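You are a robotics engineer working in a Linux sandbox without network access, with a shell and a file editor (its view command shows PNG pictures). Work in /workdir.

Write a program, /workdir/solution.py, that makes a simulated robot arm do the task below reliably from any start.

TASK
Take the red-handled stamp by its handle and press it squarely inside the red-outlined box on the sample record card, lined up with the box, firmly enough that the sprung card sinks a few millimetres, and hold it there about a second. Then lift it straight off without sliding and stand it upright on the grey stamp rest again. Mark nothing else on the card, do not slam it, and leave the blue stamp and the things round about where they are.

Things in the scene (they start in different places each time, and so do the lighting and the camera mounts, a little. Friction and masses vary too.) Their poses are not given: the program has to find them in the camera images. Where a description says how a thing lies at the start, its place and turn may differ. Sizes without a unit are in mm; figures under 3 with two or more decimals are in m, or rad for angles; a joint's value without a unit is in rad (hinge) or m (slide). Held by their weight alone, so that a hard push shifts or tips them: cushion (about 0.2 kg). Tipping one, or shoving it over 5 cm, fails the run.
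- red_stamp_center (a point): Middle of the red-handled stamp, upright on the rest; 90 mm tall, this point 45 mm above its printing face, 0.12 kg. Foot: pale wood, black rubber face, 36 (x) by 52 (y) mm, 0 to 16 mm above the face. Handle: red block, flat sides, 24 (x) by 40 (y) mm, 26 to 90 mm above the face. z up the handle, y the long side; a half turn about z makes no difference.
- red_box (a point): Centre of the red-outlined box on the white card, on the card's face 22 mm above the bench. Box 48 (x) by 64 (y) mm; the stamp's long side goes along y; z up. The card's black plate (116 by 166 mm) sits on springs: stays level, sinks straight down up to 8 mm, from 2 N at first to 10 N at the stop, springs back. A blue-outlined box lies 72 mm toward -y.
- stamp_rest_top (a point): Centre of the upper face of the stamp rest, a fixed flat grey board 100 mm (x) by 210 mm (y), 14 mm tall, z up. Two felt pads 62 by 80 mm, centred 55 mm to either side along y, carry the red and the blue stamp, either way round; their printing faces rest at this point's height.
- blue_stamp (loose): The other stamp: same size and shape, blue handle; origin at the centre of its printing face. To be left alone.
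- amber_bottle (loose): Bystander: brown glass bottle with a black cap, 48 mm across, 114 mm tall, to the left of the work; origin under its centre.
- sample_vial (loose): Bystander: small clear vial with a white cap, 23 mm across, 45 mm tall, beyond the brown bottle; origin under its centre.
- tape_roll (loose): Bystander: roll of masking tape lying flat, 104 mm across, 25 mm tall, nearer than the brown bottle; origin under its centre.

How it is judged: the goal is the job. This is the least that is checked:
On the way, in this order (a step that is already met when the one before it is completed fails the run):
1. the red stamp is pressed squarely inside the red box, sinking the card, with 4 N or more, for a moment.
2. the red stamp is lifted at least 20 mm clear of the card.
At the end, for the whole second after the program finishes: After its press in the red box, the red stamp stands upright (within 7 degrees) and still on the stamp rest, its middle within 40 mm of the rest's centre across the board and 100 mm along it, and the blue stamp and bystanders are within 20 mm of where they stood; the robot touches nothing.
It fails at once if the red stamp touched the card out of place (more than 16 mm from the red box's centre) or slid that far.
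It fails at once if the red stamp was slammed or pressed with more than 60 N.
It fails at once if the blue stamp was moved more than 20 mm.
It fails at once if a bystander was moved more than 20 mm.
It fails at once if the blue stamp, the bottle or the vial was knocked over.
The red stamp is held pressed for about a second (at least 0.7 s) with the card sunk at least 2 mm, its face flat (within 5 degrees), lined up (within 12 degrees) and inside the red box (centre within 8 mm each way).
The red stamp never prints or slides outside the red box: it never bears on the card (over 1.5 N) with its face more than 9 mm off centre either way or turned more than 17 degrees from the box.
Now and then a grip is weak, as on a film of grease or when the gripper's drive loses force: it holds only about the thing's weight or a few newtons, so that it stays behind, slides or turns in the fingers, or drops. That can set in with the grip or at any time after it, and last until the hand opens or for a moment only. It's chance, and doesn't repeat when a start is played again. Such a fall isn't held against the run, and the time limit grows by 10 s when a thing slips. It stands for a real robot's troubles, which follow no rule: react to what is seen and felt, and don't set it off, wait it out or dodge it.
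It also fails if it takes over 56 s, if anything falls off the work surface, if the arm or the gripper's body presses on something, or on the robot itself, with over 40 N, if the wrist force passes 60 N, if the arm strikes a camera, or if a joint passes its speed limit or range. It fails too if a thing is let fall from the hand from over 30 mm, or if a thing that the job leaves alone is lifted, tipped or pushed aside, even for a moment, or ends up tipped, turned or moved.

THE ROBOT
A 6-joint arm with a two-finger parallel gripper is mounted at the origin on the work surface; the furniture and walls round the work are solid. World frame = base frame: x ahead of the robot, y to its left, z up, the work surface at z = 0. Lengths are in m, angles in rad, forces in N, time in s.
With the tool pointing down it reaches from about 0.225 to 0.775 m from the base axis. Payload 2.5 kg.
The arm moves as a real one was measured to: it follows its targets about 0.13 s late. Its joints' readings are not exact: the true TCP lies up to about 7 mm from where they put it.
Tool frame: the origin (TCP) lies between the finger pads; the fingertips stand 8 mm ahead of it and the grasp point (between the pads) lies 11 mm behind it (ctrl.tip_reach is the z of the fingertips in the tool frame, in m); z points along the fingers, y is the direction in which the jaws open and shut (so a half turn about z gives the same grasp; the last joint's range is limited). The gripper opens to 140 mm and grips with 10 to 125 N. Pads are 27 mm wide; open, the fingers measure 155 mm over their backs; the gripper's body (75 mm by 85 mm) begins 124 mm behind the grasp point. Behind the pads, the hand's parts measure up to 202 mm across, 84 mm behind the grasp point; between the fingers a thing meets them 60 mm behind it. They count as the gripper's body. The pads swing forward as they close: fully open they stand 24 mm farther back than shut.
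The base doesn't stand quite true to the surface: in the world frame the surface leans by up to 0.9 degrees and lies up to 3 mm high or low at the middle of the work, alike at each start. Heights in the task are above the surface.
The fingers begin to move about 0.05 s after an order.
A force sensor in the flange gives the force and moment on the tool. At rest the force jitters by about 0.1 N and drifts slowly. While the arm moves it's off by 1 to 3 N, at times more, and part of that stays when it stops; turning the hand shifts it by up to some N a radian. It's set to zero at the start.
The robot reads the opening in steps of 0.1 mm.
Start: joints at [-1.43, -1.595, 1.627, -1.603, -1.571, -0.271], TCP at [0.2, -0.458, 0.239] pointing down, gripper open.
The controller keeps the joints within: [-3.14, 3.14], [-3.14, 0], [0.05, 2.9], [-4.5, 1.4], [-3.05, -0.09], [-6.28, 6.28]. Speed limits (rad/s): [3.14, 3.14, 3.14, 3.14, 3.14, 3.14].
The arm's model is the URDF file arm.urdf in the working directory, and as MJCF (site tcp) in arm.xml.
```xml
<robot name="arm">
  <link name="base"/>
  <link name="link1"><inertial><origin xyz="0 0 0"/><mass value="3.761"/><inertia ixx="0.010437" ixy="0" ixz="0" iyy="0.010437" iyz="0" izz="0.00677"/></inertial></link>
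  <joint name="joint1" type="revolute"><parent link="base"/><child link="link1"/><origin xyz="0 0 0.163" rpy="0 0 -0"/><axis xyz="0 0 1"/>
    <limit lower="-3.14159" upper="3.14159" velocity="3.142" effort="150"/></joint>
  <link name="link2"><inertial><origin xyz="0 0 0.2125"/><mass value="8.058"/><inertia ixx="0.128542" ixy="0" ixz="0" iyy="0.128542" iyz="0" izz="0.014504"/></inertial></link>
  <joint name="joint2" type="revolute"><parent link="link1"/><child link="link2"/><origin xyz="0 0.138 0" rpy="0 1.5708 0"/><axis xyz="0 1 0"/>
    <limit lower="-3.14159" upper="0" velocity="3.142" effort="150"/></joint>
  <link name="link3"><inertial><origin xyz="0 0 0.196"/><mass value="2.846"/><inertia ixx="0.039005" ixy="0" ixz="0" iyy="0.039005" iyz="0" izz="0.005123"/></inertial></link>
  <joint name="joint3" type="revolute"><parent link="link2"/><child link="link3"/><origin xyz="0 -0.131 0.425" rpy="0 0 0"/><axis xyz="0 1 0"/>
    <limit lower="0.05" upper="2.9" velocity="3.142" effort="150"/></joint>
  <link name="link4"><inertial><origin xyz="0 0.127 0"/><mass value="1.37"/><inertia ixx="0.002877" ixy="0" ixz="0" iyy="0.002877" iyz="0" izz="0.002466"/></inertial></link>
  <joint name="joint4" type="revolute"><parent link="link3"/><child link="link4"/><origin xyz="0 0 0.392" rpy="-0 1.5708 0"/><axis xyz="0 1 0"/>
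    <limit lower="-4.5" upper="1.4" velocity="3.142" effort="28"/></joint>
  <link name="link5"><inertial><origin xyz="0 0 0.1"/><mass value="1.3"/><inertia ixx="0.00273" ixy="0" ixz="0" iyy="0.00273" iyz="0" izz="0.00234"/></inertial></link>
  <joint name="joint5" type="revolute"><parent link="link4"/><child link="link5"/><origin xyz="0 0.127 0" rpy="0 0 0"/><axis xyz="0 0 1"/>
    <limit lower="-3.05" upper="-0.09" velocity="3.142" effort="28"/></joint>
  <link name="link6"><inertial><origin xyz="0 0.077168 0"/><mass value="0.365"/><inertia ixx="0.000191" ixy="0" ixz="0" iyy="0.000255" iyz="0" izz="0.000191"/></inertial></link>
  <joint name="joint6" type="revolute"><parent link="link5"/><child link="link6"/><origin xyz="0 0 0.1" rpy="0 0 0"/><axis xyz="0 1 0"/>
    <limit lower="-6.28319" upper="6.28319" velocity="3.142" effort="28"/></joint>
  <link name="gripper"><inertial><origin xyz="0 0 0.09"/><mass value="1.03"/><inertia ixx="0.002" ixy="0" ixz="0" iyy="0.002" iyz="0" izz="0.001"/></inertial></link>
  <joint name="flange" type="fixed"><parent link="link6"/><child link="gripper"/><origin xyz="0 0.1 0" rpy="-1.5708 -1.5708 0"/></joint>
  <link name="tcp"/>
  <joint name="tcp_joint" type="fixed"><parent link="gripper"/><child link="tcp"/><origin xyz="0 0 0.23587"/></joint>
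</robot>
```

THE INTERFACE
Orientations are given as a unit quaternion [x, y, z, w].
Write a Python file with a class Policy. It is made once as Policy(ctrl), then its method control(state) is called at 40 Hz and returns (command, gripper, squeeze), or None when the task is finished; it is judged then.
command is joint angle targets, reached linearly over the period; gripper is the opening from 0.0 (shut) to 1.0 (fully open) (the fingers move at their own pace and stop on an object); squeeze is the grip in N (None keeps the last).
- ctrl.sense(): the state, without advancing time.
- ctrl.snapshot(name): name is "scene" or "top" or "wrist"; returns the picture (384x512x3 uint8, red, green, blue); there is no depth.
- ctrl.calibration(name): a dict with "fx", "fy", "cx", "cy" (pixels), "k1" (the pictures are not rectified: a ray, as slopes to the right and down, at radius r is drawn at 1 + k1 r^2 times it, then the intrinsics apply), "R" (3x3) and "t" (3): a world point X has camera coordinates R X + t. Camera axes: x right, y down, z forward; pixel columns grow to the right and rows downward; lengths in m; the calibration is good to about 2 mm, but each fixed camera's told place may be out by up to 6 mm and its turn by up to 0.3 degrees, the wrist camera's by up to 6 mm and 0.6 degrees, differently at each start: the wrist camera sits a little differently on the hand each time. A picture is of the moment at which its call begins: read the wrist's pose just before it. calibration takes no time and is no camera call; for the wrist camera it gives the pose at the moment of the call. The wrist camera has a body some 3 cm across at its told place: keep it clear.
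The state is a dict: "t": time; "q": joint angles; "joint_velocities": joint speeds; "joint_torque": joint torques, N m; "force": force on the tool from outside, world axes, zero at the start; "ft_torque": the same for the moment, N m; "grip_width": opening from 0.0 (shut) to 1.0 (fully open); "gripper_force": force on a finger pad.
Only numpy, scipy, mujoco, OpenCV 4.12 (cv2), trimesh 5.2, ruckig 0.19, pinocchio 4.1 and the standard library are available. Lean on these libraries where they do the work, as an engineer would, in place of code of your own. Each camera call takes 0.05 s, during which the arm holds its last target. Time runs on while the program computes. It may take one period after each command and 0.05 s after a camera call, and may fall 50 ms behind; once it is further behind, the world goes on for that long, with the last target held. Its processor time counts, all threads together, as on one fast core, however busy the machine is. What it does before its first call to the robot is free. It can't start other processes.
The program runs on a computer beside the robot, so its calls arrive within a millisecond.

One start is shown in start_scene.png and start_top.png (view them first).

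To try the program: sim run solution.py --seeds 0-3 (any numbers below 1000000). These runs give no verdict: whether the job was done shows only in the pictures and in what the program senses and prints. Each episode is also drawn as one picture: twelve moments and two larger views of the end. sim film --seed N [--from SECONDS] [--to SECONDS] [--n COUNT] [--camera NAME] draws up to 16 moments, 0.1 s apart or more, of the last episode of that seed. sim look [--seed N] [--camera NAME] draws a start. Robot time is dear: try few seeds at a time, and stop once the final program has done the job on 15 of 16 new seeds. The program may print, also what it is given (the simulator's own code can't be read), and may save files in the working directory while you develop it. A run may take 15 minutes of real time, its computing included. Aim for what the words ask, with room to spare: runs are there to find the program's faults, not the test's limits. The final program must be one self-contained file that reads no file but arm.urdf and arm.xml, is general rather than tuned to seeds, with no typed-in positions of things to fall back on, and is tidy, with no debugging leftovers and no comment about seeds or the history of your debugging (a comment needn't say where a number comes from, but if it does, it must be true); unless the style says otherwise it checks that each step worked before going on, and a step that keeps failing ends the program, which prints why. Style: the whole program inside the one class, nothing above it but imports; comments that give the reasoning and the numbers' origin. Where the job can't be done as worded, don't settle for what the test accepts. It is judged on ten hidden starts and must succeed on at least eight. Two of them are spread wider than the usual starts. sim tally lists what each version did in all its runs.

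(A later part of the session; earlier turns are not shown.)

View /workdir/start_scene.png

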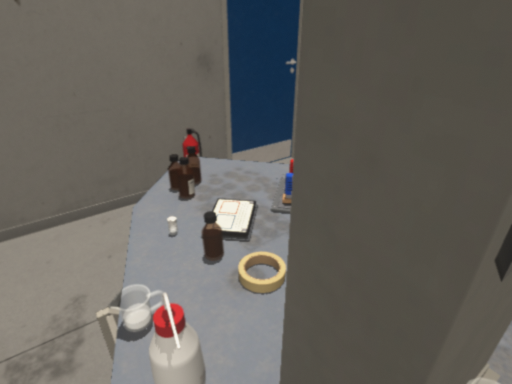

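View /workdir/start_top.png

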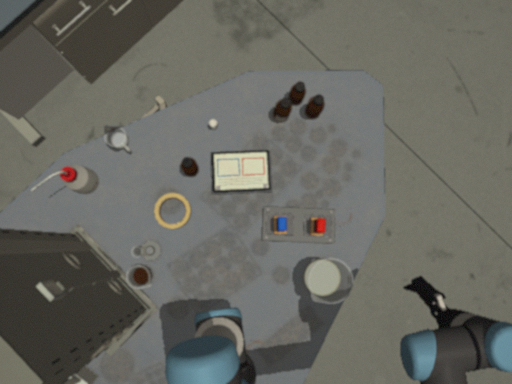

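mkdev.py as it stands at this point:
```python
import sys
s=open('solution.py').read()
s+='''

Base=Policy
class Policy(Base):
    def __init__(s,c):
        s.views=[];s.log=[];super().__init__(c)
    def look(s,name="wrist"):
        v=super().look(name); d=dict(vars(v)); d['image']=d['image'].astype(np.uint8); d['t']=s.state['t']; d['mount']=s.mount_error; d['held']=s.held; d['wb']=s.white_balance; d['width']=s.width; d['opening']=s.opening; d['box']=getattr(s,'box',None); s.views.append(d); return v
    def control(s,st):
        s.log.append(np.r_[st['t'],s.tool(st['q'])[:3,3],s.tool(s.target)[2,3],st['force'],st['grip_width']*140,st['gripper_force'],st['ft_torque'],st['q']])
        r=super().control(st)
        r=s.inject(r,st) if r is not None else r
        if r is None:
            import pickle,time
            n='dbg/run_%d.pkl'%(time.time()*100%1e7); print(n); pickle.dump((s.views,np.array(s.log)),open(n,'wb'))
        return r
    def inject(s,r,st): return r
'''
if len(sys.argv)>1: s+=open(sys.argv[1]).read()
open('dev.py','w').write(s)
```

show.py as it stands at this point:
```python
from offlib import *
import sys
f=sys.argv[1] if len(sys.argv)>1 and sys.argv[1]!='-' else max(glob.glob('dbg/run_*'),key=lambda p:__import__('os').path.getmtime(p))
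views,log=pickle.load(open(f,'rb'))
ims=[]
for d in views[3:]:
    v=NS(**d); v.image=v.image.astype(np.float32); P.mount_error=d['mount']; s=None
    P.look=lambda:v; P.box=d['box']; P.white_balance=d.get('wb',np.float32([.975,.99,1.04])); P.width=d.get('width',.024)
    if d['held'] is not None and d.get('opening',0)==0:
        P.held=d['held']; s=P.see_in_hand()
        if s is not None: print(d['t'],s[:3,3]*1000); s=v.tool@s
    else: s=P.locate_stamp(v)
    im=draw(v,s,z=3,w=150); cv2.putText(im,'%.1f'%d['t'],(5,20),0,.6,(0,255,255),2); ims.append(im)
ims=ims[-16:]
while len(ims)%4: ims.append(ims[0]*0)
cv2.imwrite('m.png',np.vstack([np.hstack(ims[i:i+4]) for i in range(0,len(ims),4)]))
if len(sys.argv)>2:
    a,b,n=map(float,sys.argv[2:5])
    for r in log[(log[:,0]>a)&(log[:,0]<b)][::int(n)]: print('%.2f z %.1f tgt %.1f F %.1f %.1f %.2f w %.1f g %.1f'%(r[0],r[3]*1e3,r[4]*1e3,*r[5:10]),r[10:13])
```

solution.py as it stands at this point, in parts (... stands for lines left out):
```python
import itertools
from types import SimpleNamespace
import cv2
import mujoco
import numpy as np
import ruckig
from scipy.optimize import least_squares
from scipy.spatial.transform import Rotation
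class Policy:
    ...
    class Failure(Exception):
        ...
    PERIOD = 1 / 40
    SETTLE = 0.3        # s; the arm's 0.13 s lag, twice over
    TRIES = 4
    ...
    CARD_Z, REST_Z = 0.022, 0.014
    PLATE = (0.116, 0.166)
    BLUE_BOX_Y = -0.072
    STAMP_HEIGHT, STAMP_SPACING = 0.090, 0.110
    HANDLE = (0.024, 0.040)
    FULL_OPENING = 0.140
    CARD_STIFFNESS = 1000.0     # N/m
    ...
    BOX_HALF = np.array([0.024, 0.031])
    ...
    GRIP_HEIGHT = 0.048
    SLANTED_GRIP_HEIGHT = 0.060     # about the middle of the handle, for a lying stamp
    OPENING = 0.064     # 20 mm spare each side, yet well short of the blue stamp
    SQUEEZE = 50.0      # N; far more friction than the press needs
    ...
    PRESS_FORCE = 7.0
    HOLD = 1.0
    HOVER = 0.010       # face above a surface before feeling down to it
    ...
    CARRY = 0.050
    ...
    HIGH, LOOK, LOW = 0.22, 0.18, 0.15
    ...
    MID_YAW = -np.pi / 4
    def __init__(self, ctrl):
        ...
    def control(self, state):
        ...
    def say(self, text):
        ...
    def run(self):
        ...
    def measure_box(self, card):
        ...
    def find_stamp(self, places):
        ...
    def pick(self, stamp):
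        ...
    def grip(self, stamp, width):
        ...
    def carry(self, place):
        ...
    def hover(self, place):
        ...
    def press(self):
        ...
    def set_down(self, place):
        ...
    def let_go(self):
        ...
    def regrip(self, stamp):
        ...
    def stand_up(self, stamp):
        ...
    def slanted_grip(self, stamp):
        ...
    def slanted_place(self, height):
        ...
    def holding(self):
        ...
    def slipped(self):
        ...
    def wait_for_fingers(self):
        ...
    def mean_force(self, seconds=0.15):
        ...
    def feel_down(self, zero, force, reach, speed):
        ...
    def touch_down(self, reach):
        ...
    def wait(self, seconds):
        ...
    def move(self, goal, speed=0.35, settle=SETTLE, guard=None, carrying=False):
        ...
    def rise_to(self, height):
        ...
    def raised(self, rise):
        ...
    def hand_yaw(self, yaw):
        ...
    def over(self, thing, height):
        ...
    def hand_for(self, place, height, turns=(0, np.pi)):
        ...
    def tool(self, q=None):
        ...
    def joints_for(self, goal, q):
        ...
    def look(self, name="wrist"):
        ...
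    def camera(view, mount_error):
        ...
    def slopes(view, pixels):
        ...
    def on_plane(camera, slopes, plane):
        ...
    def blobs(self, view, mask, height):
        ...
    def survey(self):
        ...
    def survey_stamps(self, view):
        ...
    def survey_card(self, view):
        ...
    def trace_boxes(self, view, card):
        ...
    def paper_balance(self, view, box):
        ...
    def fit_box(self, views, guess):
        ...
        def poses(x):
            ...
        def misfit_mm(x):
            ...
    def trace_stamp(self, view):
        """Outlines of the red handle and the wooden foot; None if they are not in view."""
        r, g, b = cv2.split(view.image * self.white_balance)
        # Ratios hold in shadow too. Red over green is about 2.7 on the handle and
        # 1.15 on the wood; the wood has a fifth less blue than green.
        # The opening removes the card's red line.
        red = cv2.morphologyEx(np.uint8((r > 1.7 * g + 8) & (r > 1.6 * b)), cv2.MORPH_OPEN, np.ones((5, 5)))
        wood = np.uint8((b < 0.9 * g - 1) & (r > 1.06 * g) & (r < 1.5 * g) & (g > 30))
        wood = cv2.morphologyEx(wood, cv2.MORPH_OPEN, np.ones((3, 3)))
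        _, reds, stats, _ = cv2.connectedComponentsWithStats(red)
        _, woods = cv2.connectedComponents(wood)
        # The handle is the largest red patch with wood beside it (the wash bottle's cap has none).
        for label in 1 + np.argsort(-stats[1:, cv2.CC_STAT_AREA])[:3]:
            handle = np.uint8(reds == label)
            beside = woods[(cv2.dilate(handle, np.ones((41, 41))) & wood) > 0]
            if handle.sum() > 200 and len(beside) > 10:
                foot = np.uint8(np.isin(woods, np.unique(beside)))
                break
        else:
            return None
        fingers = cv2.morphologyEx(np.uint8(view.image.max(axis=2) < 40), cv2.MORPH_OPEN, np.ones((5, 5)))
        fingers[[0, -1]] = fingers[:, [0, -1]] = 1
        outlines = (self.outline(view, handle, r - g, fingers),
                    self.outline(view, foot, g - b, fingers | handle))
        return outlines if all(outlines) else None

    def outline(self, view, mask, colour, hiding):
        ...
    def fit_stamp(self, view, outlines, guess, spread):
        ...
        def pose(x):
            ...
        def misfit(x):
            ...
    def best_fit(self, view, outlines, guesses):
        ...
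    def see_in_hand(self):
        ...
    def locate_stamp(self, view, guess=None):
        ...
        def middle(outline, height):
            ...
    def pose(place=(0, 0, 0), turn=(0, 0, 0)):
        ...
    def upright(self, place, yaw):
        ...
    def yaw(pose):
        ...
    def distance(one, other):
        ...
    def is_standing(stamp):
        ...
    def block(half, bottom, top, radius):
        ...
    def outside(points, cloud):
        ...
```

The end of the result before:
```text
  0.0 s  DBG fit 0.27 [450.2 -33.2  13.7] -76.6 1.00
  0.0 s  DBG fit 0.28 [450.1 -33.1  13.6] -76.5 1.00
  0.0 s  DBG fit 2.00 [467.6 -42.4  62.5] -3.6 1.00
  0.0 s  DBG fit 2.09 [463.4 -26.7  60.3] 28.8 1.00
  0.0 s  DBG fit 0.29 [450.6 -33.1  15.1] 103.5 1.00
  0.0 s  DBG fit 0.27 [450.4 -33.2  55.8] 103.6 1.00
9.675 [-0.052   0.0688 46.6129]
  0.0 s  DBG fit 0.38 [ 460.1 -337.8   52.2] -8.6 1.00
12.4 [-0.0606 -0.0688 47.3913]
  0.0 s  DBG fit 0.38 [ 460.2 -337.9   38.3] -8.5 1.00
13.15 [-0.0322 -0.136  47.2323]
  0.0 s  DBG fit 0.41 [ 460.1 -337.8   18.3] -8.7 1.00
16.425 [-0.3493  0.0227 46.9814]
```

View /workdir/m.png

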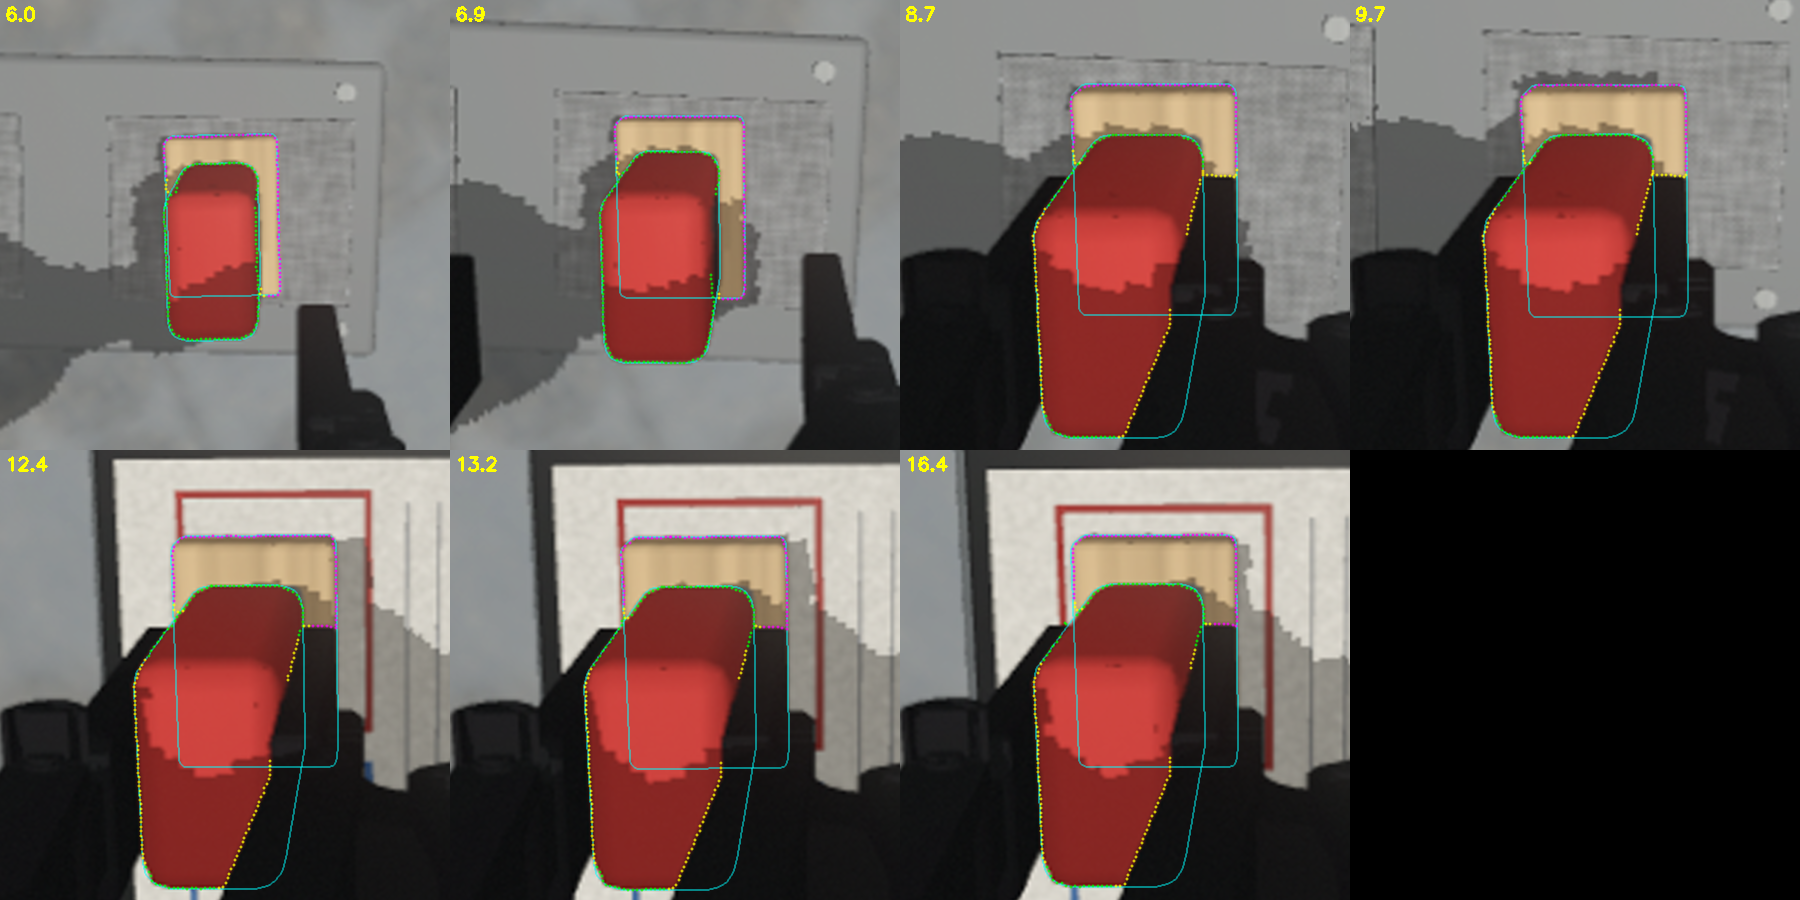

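```bash
cd /workdir; sed -i 's/view.image.max(axis=2) < 40/view.image.max(axis=2) < 52/' solution.py; python3 mkdev.py; sim run dev.py --seeds 2-5
```

```text
seed 2: ran (27.32 s)
  peaks (forces smoothed over 0.04 s; joint_speed as a share of its limit): {'wrist_N': 5.73, 'joint_speed': 0.53}
  printed:
      3.6 s  red box at [ 0.4937 -0.3394  0.0238], camera off by [ 5.  -2.6  0. ] mm
      5.8 s  DBG fit 4.00 [ 6.566e+02 -5.000e-01  8.890e+01] -12.5 1.00
      5.8 s  DBG fit 0.29 [638.1  -3.8  11.1] 75.4 1.00
      6.8 s  DBG fit 0.35 [638.1  -3.5  10.9] 75.3 1.00
      8.4 s  DBG fit 0.30 [638.7  -3.1  13.6] 75.3 1.00
      8.4 s  DBG fit 0.29 [638.7  -3.1  13.3] 75.3 1.00
      8.4 s  DBG [-0.   0.  -0.3] [-0.1  0.1  0. ]
      9.6 s  DBG fit 0.28 [638.5  -3.1  73.2] 75.3 1.00
      9.6 s  DBG [-0.   0.1 -0.3] [-0.   0.1  0. ]
     13.1 s  DBG fit 0.28 [ 493.7 -339.2   72.3] -11.9 1.00
     13.1 s  DBG [ 0.1  0.2 -1.4] [-0.4  0.1 -0. ]
     14.1 s  DBG fit 0.27 [ 493.7 -339.2   32.3] -12.0 1.00
     14.1 s  DBG [ 0.1  0.1 -1.4] [-0.3  0.1 -0.1]
     17.1 s  DBG fit 0.28 [ 493.9 -339.3   16.5] -12.0 1.00
     17.1 s  pressed with 6.9 N or more, card down 7.3 mm, off centre by -0.2 and -0.1 mm, tilted 0.2 degrees
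     17.1 s  DBG fit 0.28 [ 493.8 -339.3   16.4] -12.0 1.00
     17.1 s  DBG [ 0.   0.1 -1.2] [-0.3  0.1 -0.1]
     18.2 s  DBG fit 0.28 [ 493.7 -339.2   71.9] -12.0 1.00
     18.2 s  DBG [ 0.1  0.1 -1.4] [-0.4  0.1 -0.1]
     21.6 s  DBG fit 0.27 [638.6  -3.1  73.5] 75.3 1.00
     21.6 s  DBG [-0.   0.1 -0.2] [0.  0.1 0. ]
     22.9 s  DBG fit 0.28 [638.6  -3.1  23.3] 75.3 1.00
     22.9 s  DBG [-0.   0.1 -0.2] [-0.   0.1  0. ]
     26.0 s  DBG fit 5.07 [655.2  -0.9  75.6] -12.8 1.00
     26.0 s  DBG fit 0.38 [638.5  -2.7  11.1] 74.9 1.00
     26.0 s  done: pressed, and the stamp stands on its rest
    dbg/run_1973348.pkl
seed 3: ran (27.15 s)
  peaks (forces smoothed over 0.04 s; joint_speed as a share of its limit): {'wrist_N': 5.36, 'joint_speed': 0.68}
  printed:
      4.2 s  red box at [ 0.5657 -0.0808  0.0268], camera off by [1.2 0.1 0. ] mm
      6.3 s  DBG fit 3.98 [ 539.4 -322.8   94.3] -9.4 1.00
      6.3 s  DBG fit 0.28 [ 522.2 -326.4   16. ] 78.9 1.00
      7.2 s  DBG fit 0.34 [ 522.4 -326.4   16.5] 78.8 1.00
      8.9 s  DBG fit 0.26 [ 522.3 -327.    17.7] 79.2 1.00
      8.9 s  DBG fit 0.26 [ 522.3 -327.    17.7] 79.2 1.00
      8.9 s  DBG [-0.  0. -0.] [-0. -0.  0.]
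     10.1 s  DBG fit 0.25 [ 522.2 -326.9   76.6] 79.2 1.00
     10.1 s  DBG [-0.  -0.1  0.1] [ 0. -0.  0.]
     13.2 s  DBG fit 0.26 [565.6 -80.8  76.2] 2.4 1.00
     13.2 s  DBG [ 0.   0.  -0.5] [-0.  0. -0.]
     14.3 s  DBG fit 0.30 [565.7 -80.8  36.4] 2.5 1.00
     14.3 s  DBG [ 0.1  0.  -0.3] [ 0.  -0.   0.1]
     17.2 s  DBG fit 0.27 [565.7 -80.7  20.2] 2.3 1.00
     17.2 s  pressed with 6.9 N or more, card down 6.6 mm, off centre by 0.0 and -0.1 mm, tilted 0.1 degrees
     17.2 s  DBG fit 0.27 [565.7 -80.7  20.3] 2.4 1.00
     17.2 s  DBG [-0.   0.2 -0.3] [ 0.1  0.1 -0.1]
     18.4 s  DBG fit 0.27 [565.6 -80.8  75.8] 2.4 1.00
     18.4 s  DBG [ 0.1  0.  -0.6] [-0.1  0.   0. ]
     21.5 s  DBG fit 0.25 [ 522.2 -326.9   76.8] 79.2 1.00
     21.5 s  DBG [-0.  -0.   0.1] [-0. -0.  0.]
     22.7 s  DBG fit 0.25 [ 522.2 -326.9   27.6] 79.2 1.00
     22.7 s  DBG [-0.  -0.   0.1] [ 0.  -0.   0.1]
     25.8 s  DBG fit 4.81 [ 538.2 -323.4   83.1] -9.4 1.00
     25.8 s  DBG fit 0.38 [ 522.4 -326.3   16.2] 78.7 1.00
     25.8 s  done: pressed, and the stamp stands on its rest
    dbg/run_1973394.pkl
seed 4: ran (27.35 s)
  peaks (forces smoothed over 0.04 s; joint_speed as a share of its limit): {'wrist_N': 5.72, 'joint_speed': 0.53}
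  printed:
      3.8 s  red box at [ 0.5495 -0.3119  0.0195], camera off by [ 0.2 -0.2 -0. ] mm
      6.0 s  DBG fit 3.79 [563.2 -11.2  91.6] -9.0 1.00
      6.0 s  DBG fit 0.30 [547.3 -15.4   6.1] 79.7 1.00
      7.0 s  DBG fit 0.26 [547.5 -15.7   7.5] 79.8 1.00
      8.6 s  DBG fit 0.26 [547.9 -16.   10.2] 80.1 1.00
      8.6 s  DBG fit 0.27 [547.8 -16.1  10.4] 80.2 1.00
      8.6 s  DBG [-0.   0.   0.2] [0.1 0.  0.1]
      9.8 s  DBG fit 0.27 [547.7 -16.   69.4] 80.2 1.00
      9.8 s  DBG [-0.  -0.   0.1] [ 0.  -0.   0.1]
     13.2 s  DBG fit 0.29 [ 549.5 -311.7   69.1] -11.7 1.00
     13.2 s  DBG [ 0.1  0.1 -0.4] [ 0.   0.  -0.1]
     14.2 s  DBG fit 0.27 [ 549.6 -311.7   29. ] -11.6 1.00
     14.2 s  DBG [ 0.1  0.1 -0.4] [-0.  -0.   0.1]
     17.2 s  DBG fit 0.29 [ 549.6 -311.8   12.8] -11.7 1.00
     17.2 s  pressed with 6.0 N or more, card down 6.8 mm, off centre by -0.0 and -0.1 mm, tilted 0.2 degrees
     17.2 s  DBG fit 0.28 [ 549.6 -311.8   12.8] -11.7 1.00
     17.2 s  DBG [-0.   0.1 -0.4] [ 0.  0. -0.]
     18.3 s  DBG fit 0.29 [ 549.6 -311.7   68.6] -11.7 1.00
     18.3 s  DBG [ 0.1  0.1 -0.5] [-0.  0. -0.]
     21.7 s  DBG fit 0.28 [547.8 -16.   69.6] 80.2 1.00
     21.7 s  DBG [-0.   0.   0.2] [ 0.1 -0.   0.1]
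     22.9 s  DBG fit 0.27 [547.7 -16.   20.2] 80.2 1.00
     22.9 s  DBG [-0.   0.   0.1] [ 0. -0.  0.]
     26.0 s  DBG fit 5.02 [563.1 -12.4  74.7] -8.2 1.00
     26.0 s  DBG fit 0.32 [547.6 -15.8   7.7] 79.6 1.00
     26.0 s  done: pressed, and the stamp stands on its rest
    dbg/run_1973598.pkl
seed 5: ran (27.95 s)
  peaks (forces smoothed over 0.04 s; joint_speed as a share of its limit): {'wrist_N': 6.1, 'joint_speed': 0.54}
  printed:
      4.0 s  red box at [ 0.5045 -0.1607  0.0229], camera off by [-3.5 -2.4  0. ] mm
      6.2 s  DBG fit 3.72 [ 662.  -266.8   91.2] 3.2 1.00
      6.2 s  DBG fit 0.27 [ 647.2 -275.9    7.5] 92.0 1.00
      7.2 s  DBG fit 0.34 [ 647.4 -275.6    8.9] 91.6 1.00
      8.9 s  DBG fit 0.28 [ 647.7 -275.4   11.4] 91.5 1.00
      8.9 s  DBG fit 0.26 [ 647.6 -275.4   11.3] 91.5 1.00
      8.9 s  DBG [-0.   0.  -0.1] [-0.  0.  0.]
     10.1 s  DBG fit 0.27 [ 647.5 -275.2   72.3] 91.5 1.00
     10.1 s  DBG [ 0.  -0.  -0.2] [-0.2  0.   0.1]
     13.6 s  DBG fit 0.31 [ 504.4 -160.6   72.2] -3.2 1.00
     13.6 s  DBG [-0.   0.1 -0.5] [-0.1  0.1 -0.1]
     14.7 s  DBG fit 0.32 [ 504.3 -160.6   32.1] -3.1 1.00
     14.7 s  DBG [-0.   0.1 -0.6] [-0.2  0.1 -0. ]
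     17.7 s  DBG fit 0.29 [ 504.3 -160.7   14.9] -3.2 1.00
     17.7 s  pressed with 7.1 N or more, card down 8.0 mm, off centre by 0.2 and -0.1 mm, tilted 0.3 degrees
     17.7 s  DBG fit 0.29 [ 504.3 -160.7   14.8] -3.2 1.00
     17.7 s  DBG [-0.2  0.1 -0.2] [-0.   0.1 -0.1]
     18.9 s  DBG fit 0.31 [ 504.3 -160.6   72.1] -3.2 1.00
     18.9 s  DBG [-0.1  0.1 -0.3] [-0.   0.1 -0.1]
     22.3 s  DBG fit 0.28 [ 647.5 -275.3   72.5] 91.5 1.00
     22.3 s  DBG [ 0.   0.  -0.2] [-0.1  0.   0. ]
     23.5 s  DBG fit 0.27 [ 647.5 -275.4   21.1] 91.5 1.00
     23.5 s  DBG [-0.   0.  -0.2] [-0.  0.  0.]
     26.6 s  DBG fit 4.80 [ 661.6 -268.5   77.6] 3.0 1.00
     26.6 s  DBG fit 0.39 [ 647.4 -275.1    8.5] 91.2 1.00
     26.6 s  done: pressed, and the stamp stands on its rest
    dbg/run_1973837.pkl
seed 2 drawn, picture: /workdir/pics/film_8_2.png
seed 3 drawn, picture: /workdir/pics/film_8_3.png
seed 4 drawn, picture: /workdir/pics/film_8_4.png
seed 5 drawn, picture: /workdir/pics/film_8_5.png
4 run
```

```bash
cd /workdir; python3 show.py dbg/run_1973837.pkl 14.6 18.3 3 | grep -v DBG;  python3 show.py dbg/run_1973837.pkl 23.4 26 3 | grep " z "; python3 - <<'E'
import pickle,glob,numpy as np
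for f in sorted(glob.glob('dbg/run_*'))[1:]:
    v,l=pickle.load(open(f,'rb')); t=l[:,0]; i=np.argmax(l[:,7]*(t>14)*(t<19)); 
    s=np.where((t>t[i]-3)&(t<=t[i]))[0]; z0=np.median(l[s[(l[s,3]>l[i,3]+.009)],7]); c=s[np.argmax(l[s,7]-z0>1.6)]
    print(f,'travel from contact',(l[c,3]-l[i,3])*1e3,'F',l[i,7]-z0)
E
```

View /workdir/pics/film_8_2.png

```text
8.95 [ 0.1995 -0.3041 45.5713]
8.95 [ 0.1866 -0.2871 45.7187]
10.125 [ 0.2211 -0.3244 45.7404]
13.575 [ 0.0865 -0.288  46.1109]
14.65 [ 0.1373 -0.2638 46.1936]
17.7 [ 0.0934 -0.156  45.8135]
17.7 [ 0.11   -0.1483 45.8122]
18.85 [ 0.1007 -0.2385 45.8833]
22.3 [ 0.1799 -0.3328 45.7771]
23.5 [ 0.155  -0.2657 45.7357]
14.62 z 78.3 tgt 78.4 F 1.1 0.1 -1.31 w 23.3 g 48.7 [ 0.036  -0.0724 -0.0238]
14.75 z 78.3 tgt 78.4 F 0.8 -0.2 -1.24 w 23.3 g 48.7 [ 0.0263 -0.0767 -0.032 ]
14.82 z 78.3 tgt 78.4 F 0.9 0.0 -1.26 w 23.3 g 48.7 [ 0.033  -0.076  -0.0289]
14.90 z 78.3 tgt 77.8 F 1.0 -0.3 -1.22 w 23.3 g 48.7 [ 0.0287 -0.0749 -0.0197]
14.97 z 78.0 tgt 76.9 F 0.9 -0.2 -0.66 w 23.3 g 48.7 [ 0.0277 -0.0661 -0.0204]
15.05 z 77.3 tgt 76.0 F 0.6 -0.1 -0.68 w 23.3 g 48.7 [ 0.0382 -0.0691 -0.0156]
15.12 z 76.5 tgt 75.1 F 0.7 -0.5 -1.13 w 23.3 g 48.7 [ 0.0132 -0.0616 -0.0391]
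15.20 z 75.6 tgt 74.2 F 0.2 0.1 -1.08 w 23.3 g 48.7 [ 0.0395 -0.0525 -0.0183]
15.28 z 74.7 tgt 73.3 F 0.8 -0.2 -1.23 w 23.3 g 48.7 [ 0.0499 -0.0713 -0.0239]
15.35 z 73.8 tgt 72.4 F 1.3 -0.1 -1.74 w 23.3 g 48.7 [ 0.0276 -0.0923 -0.0337]
15.43 z 72.9 tgt 71.5 F 1.7 -0.1 -1.47 w 23.3 g 48.7 [ 0.0234 -0.1001 -0.038 ]
15.50 z 72.0 tgt 70.6 F 0.9 -0.5 -1.12 w 23.3 g 48.7 [ 0.0259 -0.0853 -0.0343]
15.57 z 71.1 tgt 69.7 F 1.5 0.0 -1.39 w 23.3 g 48.7 [ 0.0231 -0.0958 -0.0356]
15.65 z 70.2 tgt 68.8 F 1.6 -0.4 -1.18 w 23.3 g 48.7 [ 0.0291 -0.1146 -0.0418]
15.72 z 69.3 tgt 67.9 F 1.3 -0.3 -1.25 w 23.3 g 48.7 [ 0.0243 -0.0979 -0.0344]
15.80 z 68.4 tgt 67.0 F 1.6 -0.1 -1.37 w 23.3 g 48.7 [ 0.0525 -0.1051 -0.0249]
15.88 z 67.5 tgt 66.1 F 1.3 0.2 -0.94 w 23.3 g 48.7 [ 0.0686 -0.1017 -0.0004]
15.95 z 66.6 tgt 65.2 F 0.6 0.1 -1.20 w 23.3 g 48.7 [ 0.0534 -0.0725 -0.0108]
16.02 z 65.7 tgt 64.3 F 0.8 -0.6 0.78 w 23.3 g 48.8 [-0.0221  0.0008 -0.0327]
16.10 z 64.9 tgt 63.4 F 0.2 0.0 2.33 w 23.3 g 48.9 [ 0.1783  0.2776 -0.0151]
16.18 z 64.0 tgt 62.5 F -0.1 -0.4 2.21 w 23.3 g 49.0 [ 0.1886  0.3896 -0.0352]
16.25 z 63.2 tgt 61.6 F 0.0 -0.4 3.02 w 23.3 g 49.1 [ 0.2319  0.4844 -0.0349]
16.32 z 62.3 tgt 60.7 F 0.0 -0.0 4.15 w 23.3 g 49.2 [ 0.2986  0.5942 -0.0312]
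16.40 z 61.5 tgt 60.4 F -0.3 -0.2 4.71 w 23.3 g 49.2 [ 0.3219  0.7064 -0.0376]
16.48 z 60.9 tgt 60.4 F -0.0 -0.3 5.49 w 23.3 g 49.3 [ 0.3453  0.7097 -0.0481]
16.55 z 60.7 tgt 60.4 F -0.3 -0.0 5.89 w 23.3 g 49.3 [ 0.3702  0.776  -0.0511]
16.62 z 60.7 tgt 60.4 F -0.1 0.4 6.09 w 23.3 g 49.3 [ 0.4004  0.7789 -0.0397]
16.70 z 60.7 tgt 60.4 F -0.4 0.2 5.93 w 23.3 g 49.3 [ 0.4115  0.8015 -0.0442]
16.77 z 60.7 tgt 60.4 F -0.3 0.4 5.85 w 23.3 g 49.3 [ 0.4082  0.8099 -0.0432]
16.85 z 60.7 tgt 60.4 F -0.3 0.2 5.85 w 23.3 g 49.3 [ 0.4073  0.8031 -0.0361]
16.93 z 60.7 tgt 60.4 F -0.1 0.4 6.13 w 23.3 g 49.3 [ 0.404   0.8051 -0.0414]
17.00 z 60.7 tgt 60.4 F -0.2 0.4 5.84 w 23.3 g 49.3 [ 0.4112  0.8049 -0.0394]
17.07 z 60.7 tgt 60.4 F -0.2 0.4 6.01 w 23.3 g 49.3 [ 0.4061  0.813  -0.0406]
17.15 z 60.7 tgt 60.4 F -0.0 0.1 6.06 w 23.3 g 49.3 [ 0.4085  0.8045 -0.0456]
17.23 z 60.7 tgt 60.4 F -0.5 0.3 6.22 w 23.3 g 49.3 [ 0.4062  0.8046 -0.037 ]
17.30 z 60.7 tgt 60.4 F -0.3 0.3 6.09 w 23.3 g 49.3 [ 0.4143  0.8008 -0.0401]
17.38 z 60.7 tgt 60.4 F -0.3 0.2 5.92 w 23.3 g 49.3 [ 0.4075  0.809  -0.0406]
17.45 z 60.7 tgt 60.4 F -0.4 0.2 5.99 w 23.3 g 49.3 [ 0.4082  0.805  -0.0335]
17.52 z 60.7 tgt 60.4 F -0.4 0.2 6.11 w 23.3 g 49.3 [ 0.4031  0.8049 -0.0396]
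17.60 z 60.7 tgt 60.4 F -0.3 0.2 5.99 w 23.3 g 49.3 [ 0.4093  0.8052 -0.0383]
17.68 z 60.7 tgt 60.4 F -0.4 0.2 5.81 w 23.3 g 49.3 [ 0.4071  0.8072 -0.0308]
17.85 z 60.7 tgt 60.6 F -0.3 0.3 6.32 w 23.3 g 49.3 [ 0.3958  0.802  -0.0331]
17.93 z 60.8 tgt 63.0 F 0.2 0.1 5.37 w 23.3 g 49.3 [ 0.3742  0.6925 -0.0454]
18.00 z 62.2 tgt 69.8 F 1.0 -0.3 2.37 w 23.3 g 49.2 [ 0.1683  0.293  -0.0515]
18.07 z 66.5 tgt 78.7 F 1.6 -1.2 -2.81 w 23.3 g 48.7 [-0.083  -0.0424 -0.0538]
18.15 z 73.5 tgt 87.7 F 1.1 -0.8 -1.71 w 23.3 g 48.7 [-0.0088 -0.0878 -0.0521]
18.23 z 82.0 tgt 96.7 F 1.0 -0.5 -1.65 w 23.3 g 48.7 [-0.0144 -0.0849 -0.0533]
23.43 z 66.9 tgt 67.0 F -1.4 -2.0 -0.73 w 23.3 g 48.6 [-0.1029  0.1238  0.0982]
23.50 z 66.8 tgt 67.0 F -1.2 -2.1 -0.43 w 23.3 g 48.6 [-0.0994  0.133   0.0971]
23.62 z 66.8 tgt 66.4 F -1.3 -2.1 -0.69 w 23.3 g 48.6 [-0.1007  0.1267  0.0967]
23.70 z 66.5 tgt 63.8 F -1.8 -2.5 -0.44 w 23.3 g 48.6 [-0.1218  0.1354  0.1202]
23.77 z 65.0 tgt 61.5 F -1.2 -2.5 -0.92 w 23.3 g 48.6 [-0.1374  0.079   0.0874]
23.85 z 62.8 tgt 61.2 F -0.9 -2.8 -2.03 w 23.3 g 48.6 [-0.1677  0.0942  0.1067]
23.93 z 61.5 tgt 61.2 F -1.1 -2.3 -1.38 w 23.3 g 48.6 [-0.1302  0.094   0.094 ]
24.00 z 61.1 tgt 61.2 F -1.1 -2.4 -1.54 w 23.3 g 48.6 [-0.1341  0.0828  0.088 ]
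24.07 z 61.0 tgt 61.2 F -1.3 -2.5 -1.25 w 23.3 g 48.6 [-0.1576  0.1001  0.1017]
24.15 z 61.0 tgt 61.2 F -1.6 -2.7 -1.30 w 23.3 g 48.6 [-0.1512  0.1035  0.1029]
24.23 z 61.0 tgt 61.2 F -1.4 -2.6 -1.28 w 23.3 g 48.6 [-0.1512  0.1048  0.1113]
24.30 z 61.0 tgt 61.2 F -1.4 -2.5 -1.13 w 23.3 g 48.6 [-0.149   0.1111  0.0989]
24.38 z 61.0 tgt 60.7 F -1.5 -2.5 -1.38 w 23.3 g 48.6 [-0.1447  0.1064  0.1061]
24.45 z 60.7 tgt 60.3 F -1.3 -2.3 -1.27 w 23.3 g 48.6 [-0.1416  0.1094  0.1008]
24.52 z 60.4 tgt 59.8 F -1.5 -2.3 -1.26 w 23.3 g 48.6 [-0.1477  0.1057  0.1037]
24.60 z 59.9 tgt 59.4 F -1.7 -2.5 -1.46 w 23.3 g 48.6 [-0.1573  0.1075  0.1158]
24.68 z 59.5 tgt 58.9 F -1.1 -2.6 -1.30 w 23.3 g 48.6 [-0.1433  0.0932  0.1095]
24.75 z 59.0 tgt 58.5 F -1.2 -2.5 -1.42 w 23.3 g 48.6 [-0.1588  0.0885  0.0948]
24.82 z 58.6 tgt 58.0 F -0.7 -2.4 -1.47 w 23.3 g 48.6 [-0.1581  0.0758  0.1002]
24.90 z 58.1 tgt 57.6 F -0.7 -2.6 -1.21 w 23.3 g 48.6 [-0.1558  0.0631  0.0768]
24.98 z 57.7 tgt 57.1 F -1.0 -2.7 -1.48 w 23.3 g 48.6 [-0.1506  0.0755  0.0943]
25.05 z 57.2 tgt 56.7 F -0.6 -1.7 0.76 w 23.3 g 48.9 [-0.0681  0.0601  0.0706]
25.12 z 57.1 tgt 57.2 F -1.4 -1.6 4.33 w 23.3 g 49.4 [0.2329 0.5072 0.0588]
25.20 z 57.2 tgt 57.2 F -1.3 -1.9 1.65 w 23.3 g 49.2 [0.0553 0.3704 0.0629]
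25.27 z 57.2 tgt 57.2 F -1.2 -2.1 1.24 w 23.3 g 49.1 [0.0139 0.2991 0.0651]
25.35 z 57.2 tgt 57.2 F -0.8 -2.3 -0.15 w 39.4 g 0.0 [-0.1409  0.0569  0.0855]
25.43 z 57.2 tgt 57.2 F -0.7 -2.3 -0.13 w 58.1 g 0.0 [-0.1386  0.0638  0.0857]
25.50 z 57.2 tgt 57.2 F -0.8 -2.4 -0.14 w 64.0 g 0.0 [-0.1439  0.0593  0.0797]
25.57 z 57.2 tgt 57.2 F -0.7 -2.5 0.06 w 64.0 g 0.0 [-0.1549  0.0519  0.0861]
25.65 z 57.2 tgt 57.7 F -0.9 -2.2 -0.31 w 64.0 g 0.0 [-0.141   0.0526  0.0835]
25.73 z 57.5 tgt 61.6 F -0.5 -1.9 -0.38 w 64.0 g 0.0 [-0.1386  0.054   0.0793]
25.80 z 59.8 tgt 70.5 F -1.1 -2.9 -1.52 w 64.0 g 0.0 [-0.1556  0.0739  0.1043]
25.88 z 65.8 tgt 83.8 F -0.7 -2.2 -1.12 w 64.0 g 0.0 [-0.156   0.0502  0.0923]
25.95 z 76.3 tgt 98.7 F -1.1 -2.7 -1.30 w 64.0 g 0.0 [-0.1545  0.0252  0.0649]
dbg/run_1973348.pkl travel from contact 4.320957153186561 F 7.077041739924301
dbg/run_1973394.pkl travel from contact 4.3677663236884605 F 7.2641928347474005
dbg/run_1973598.pkl travel from contact 4.306543554878084 F 6.523819845633692
dbg/run_1973837.pkl travel from contact 4.997775694352113 F 7.589587067131432
```

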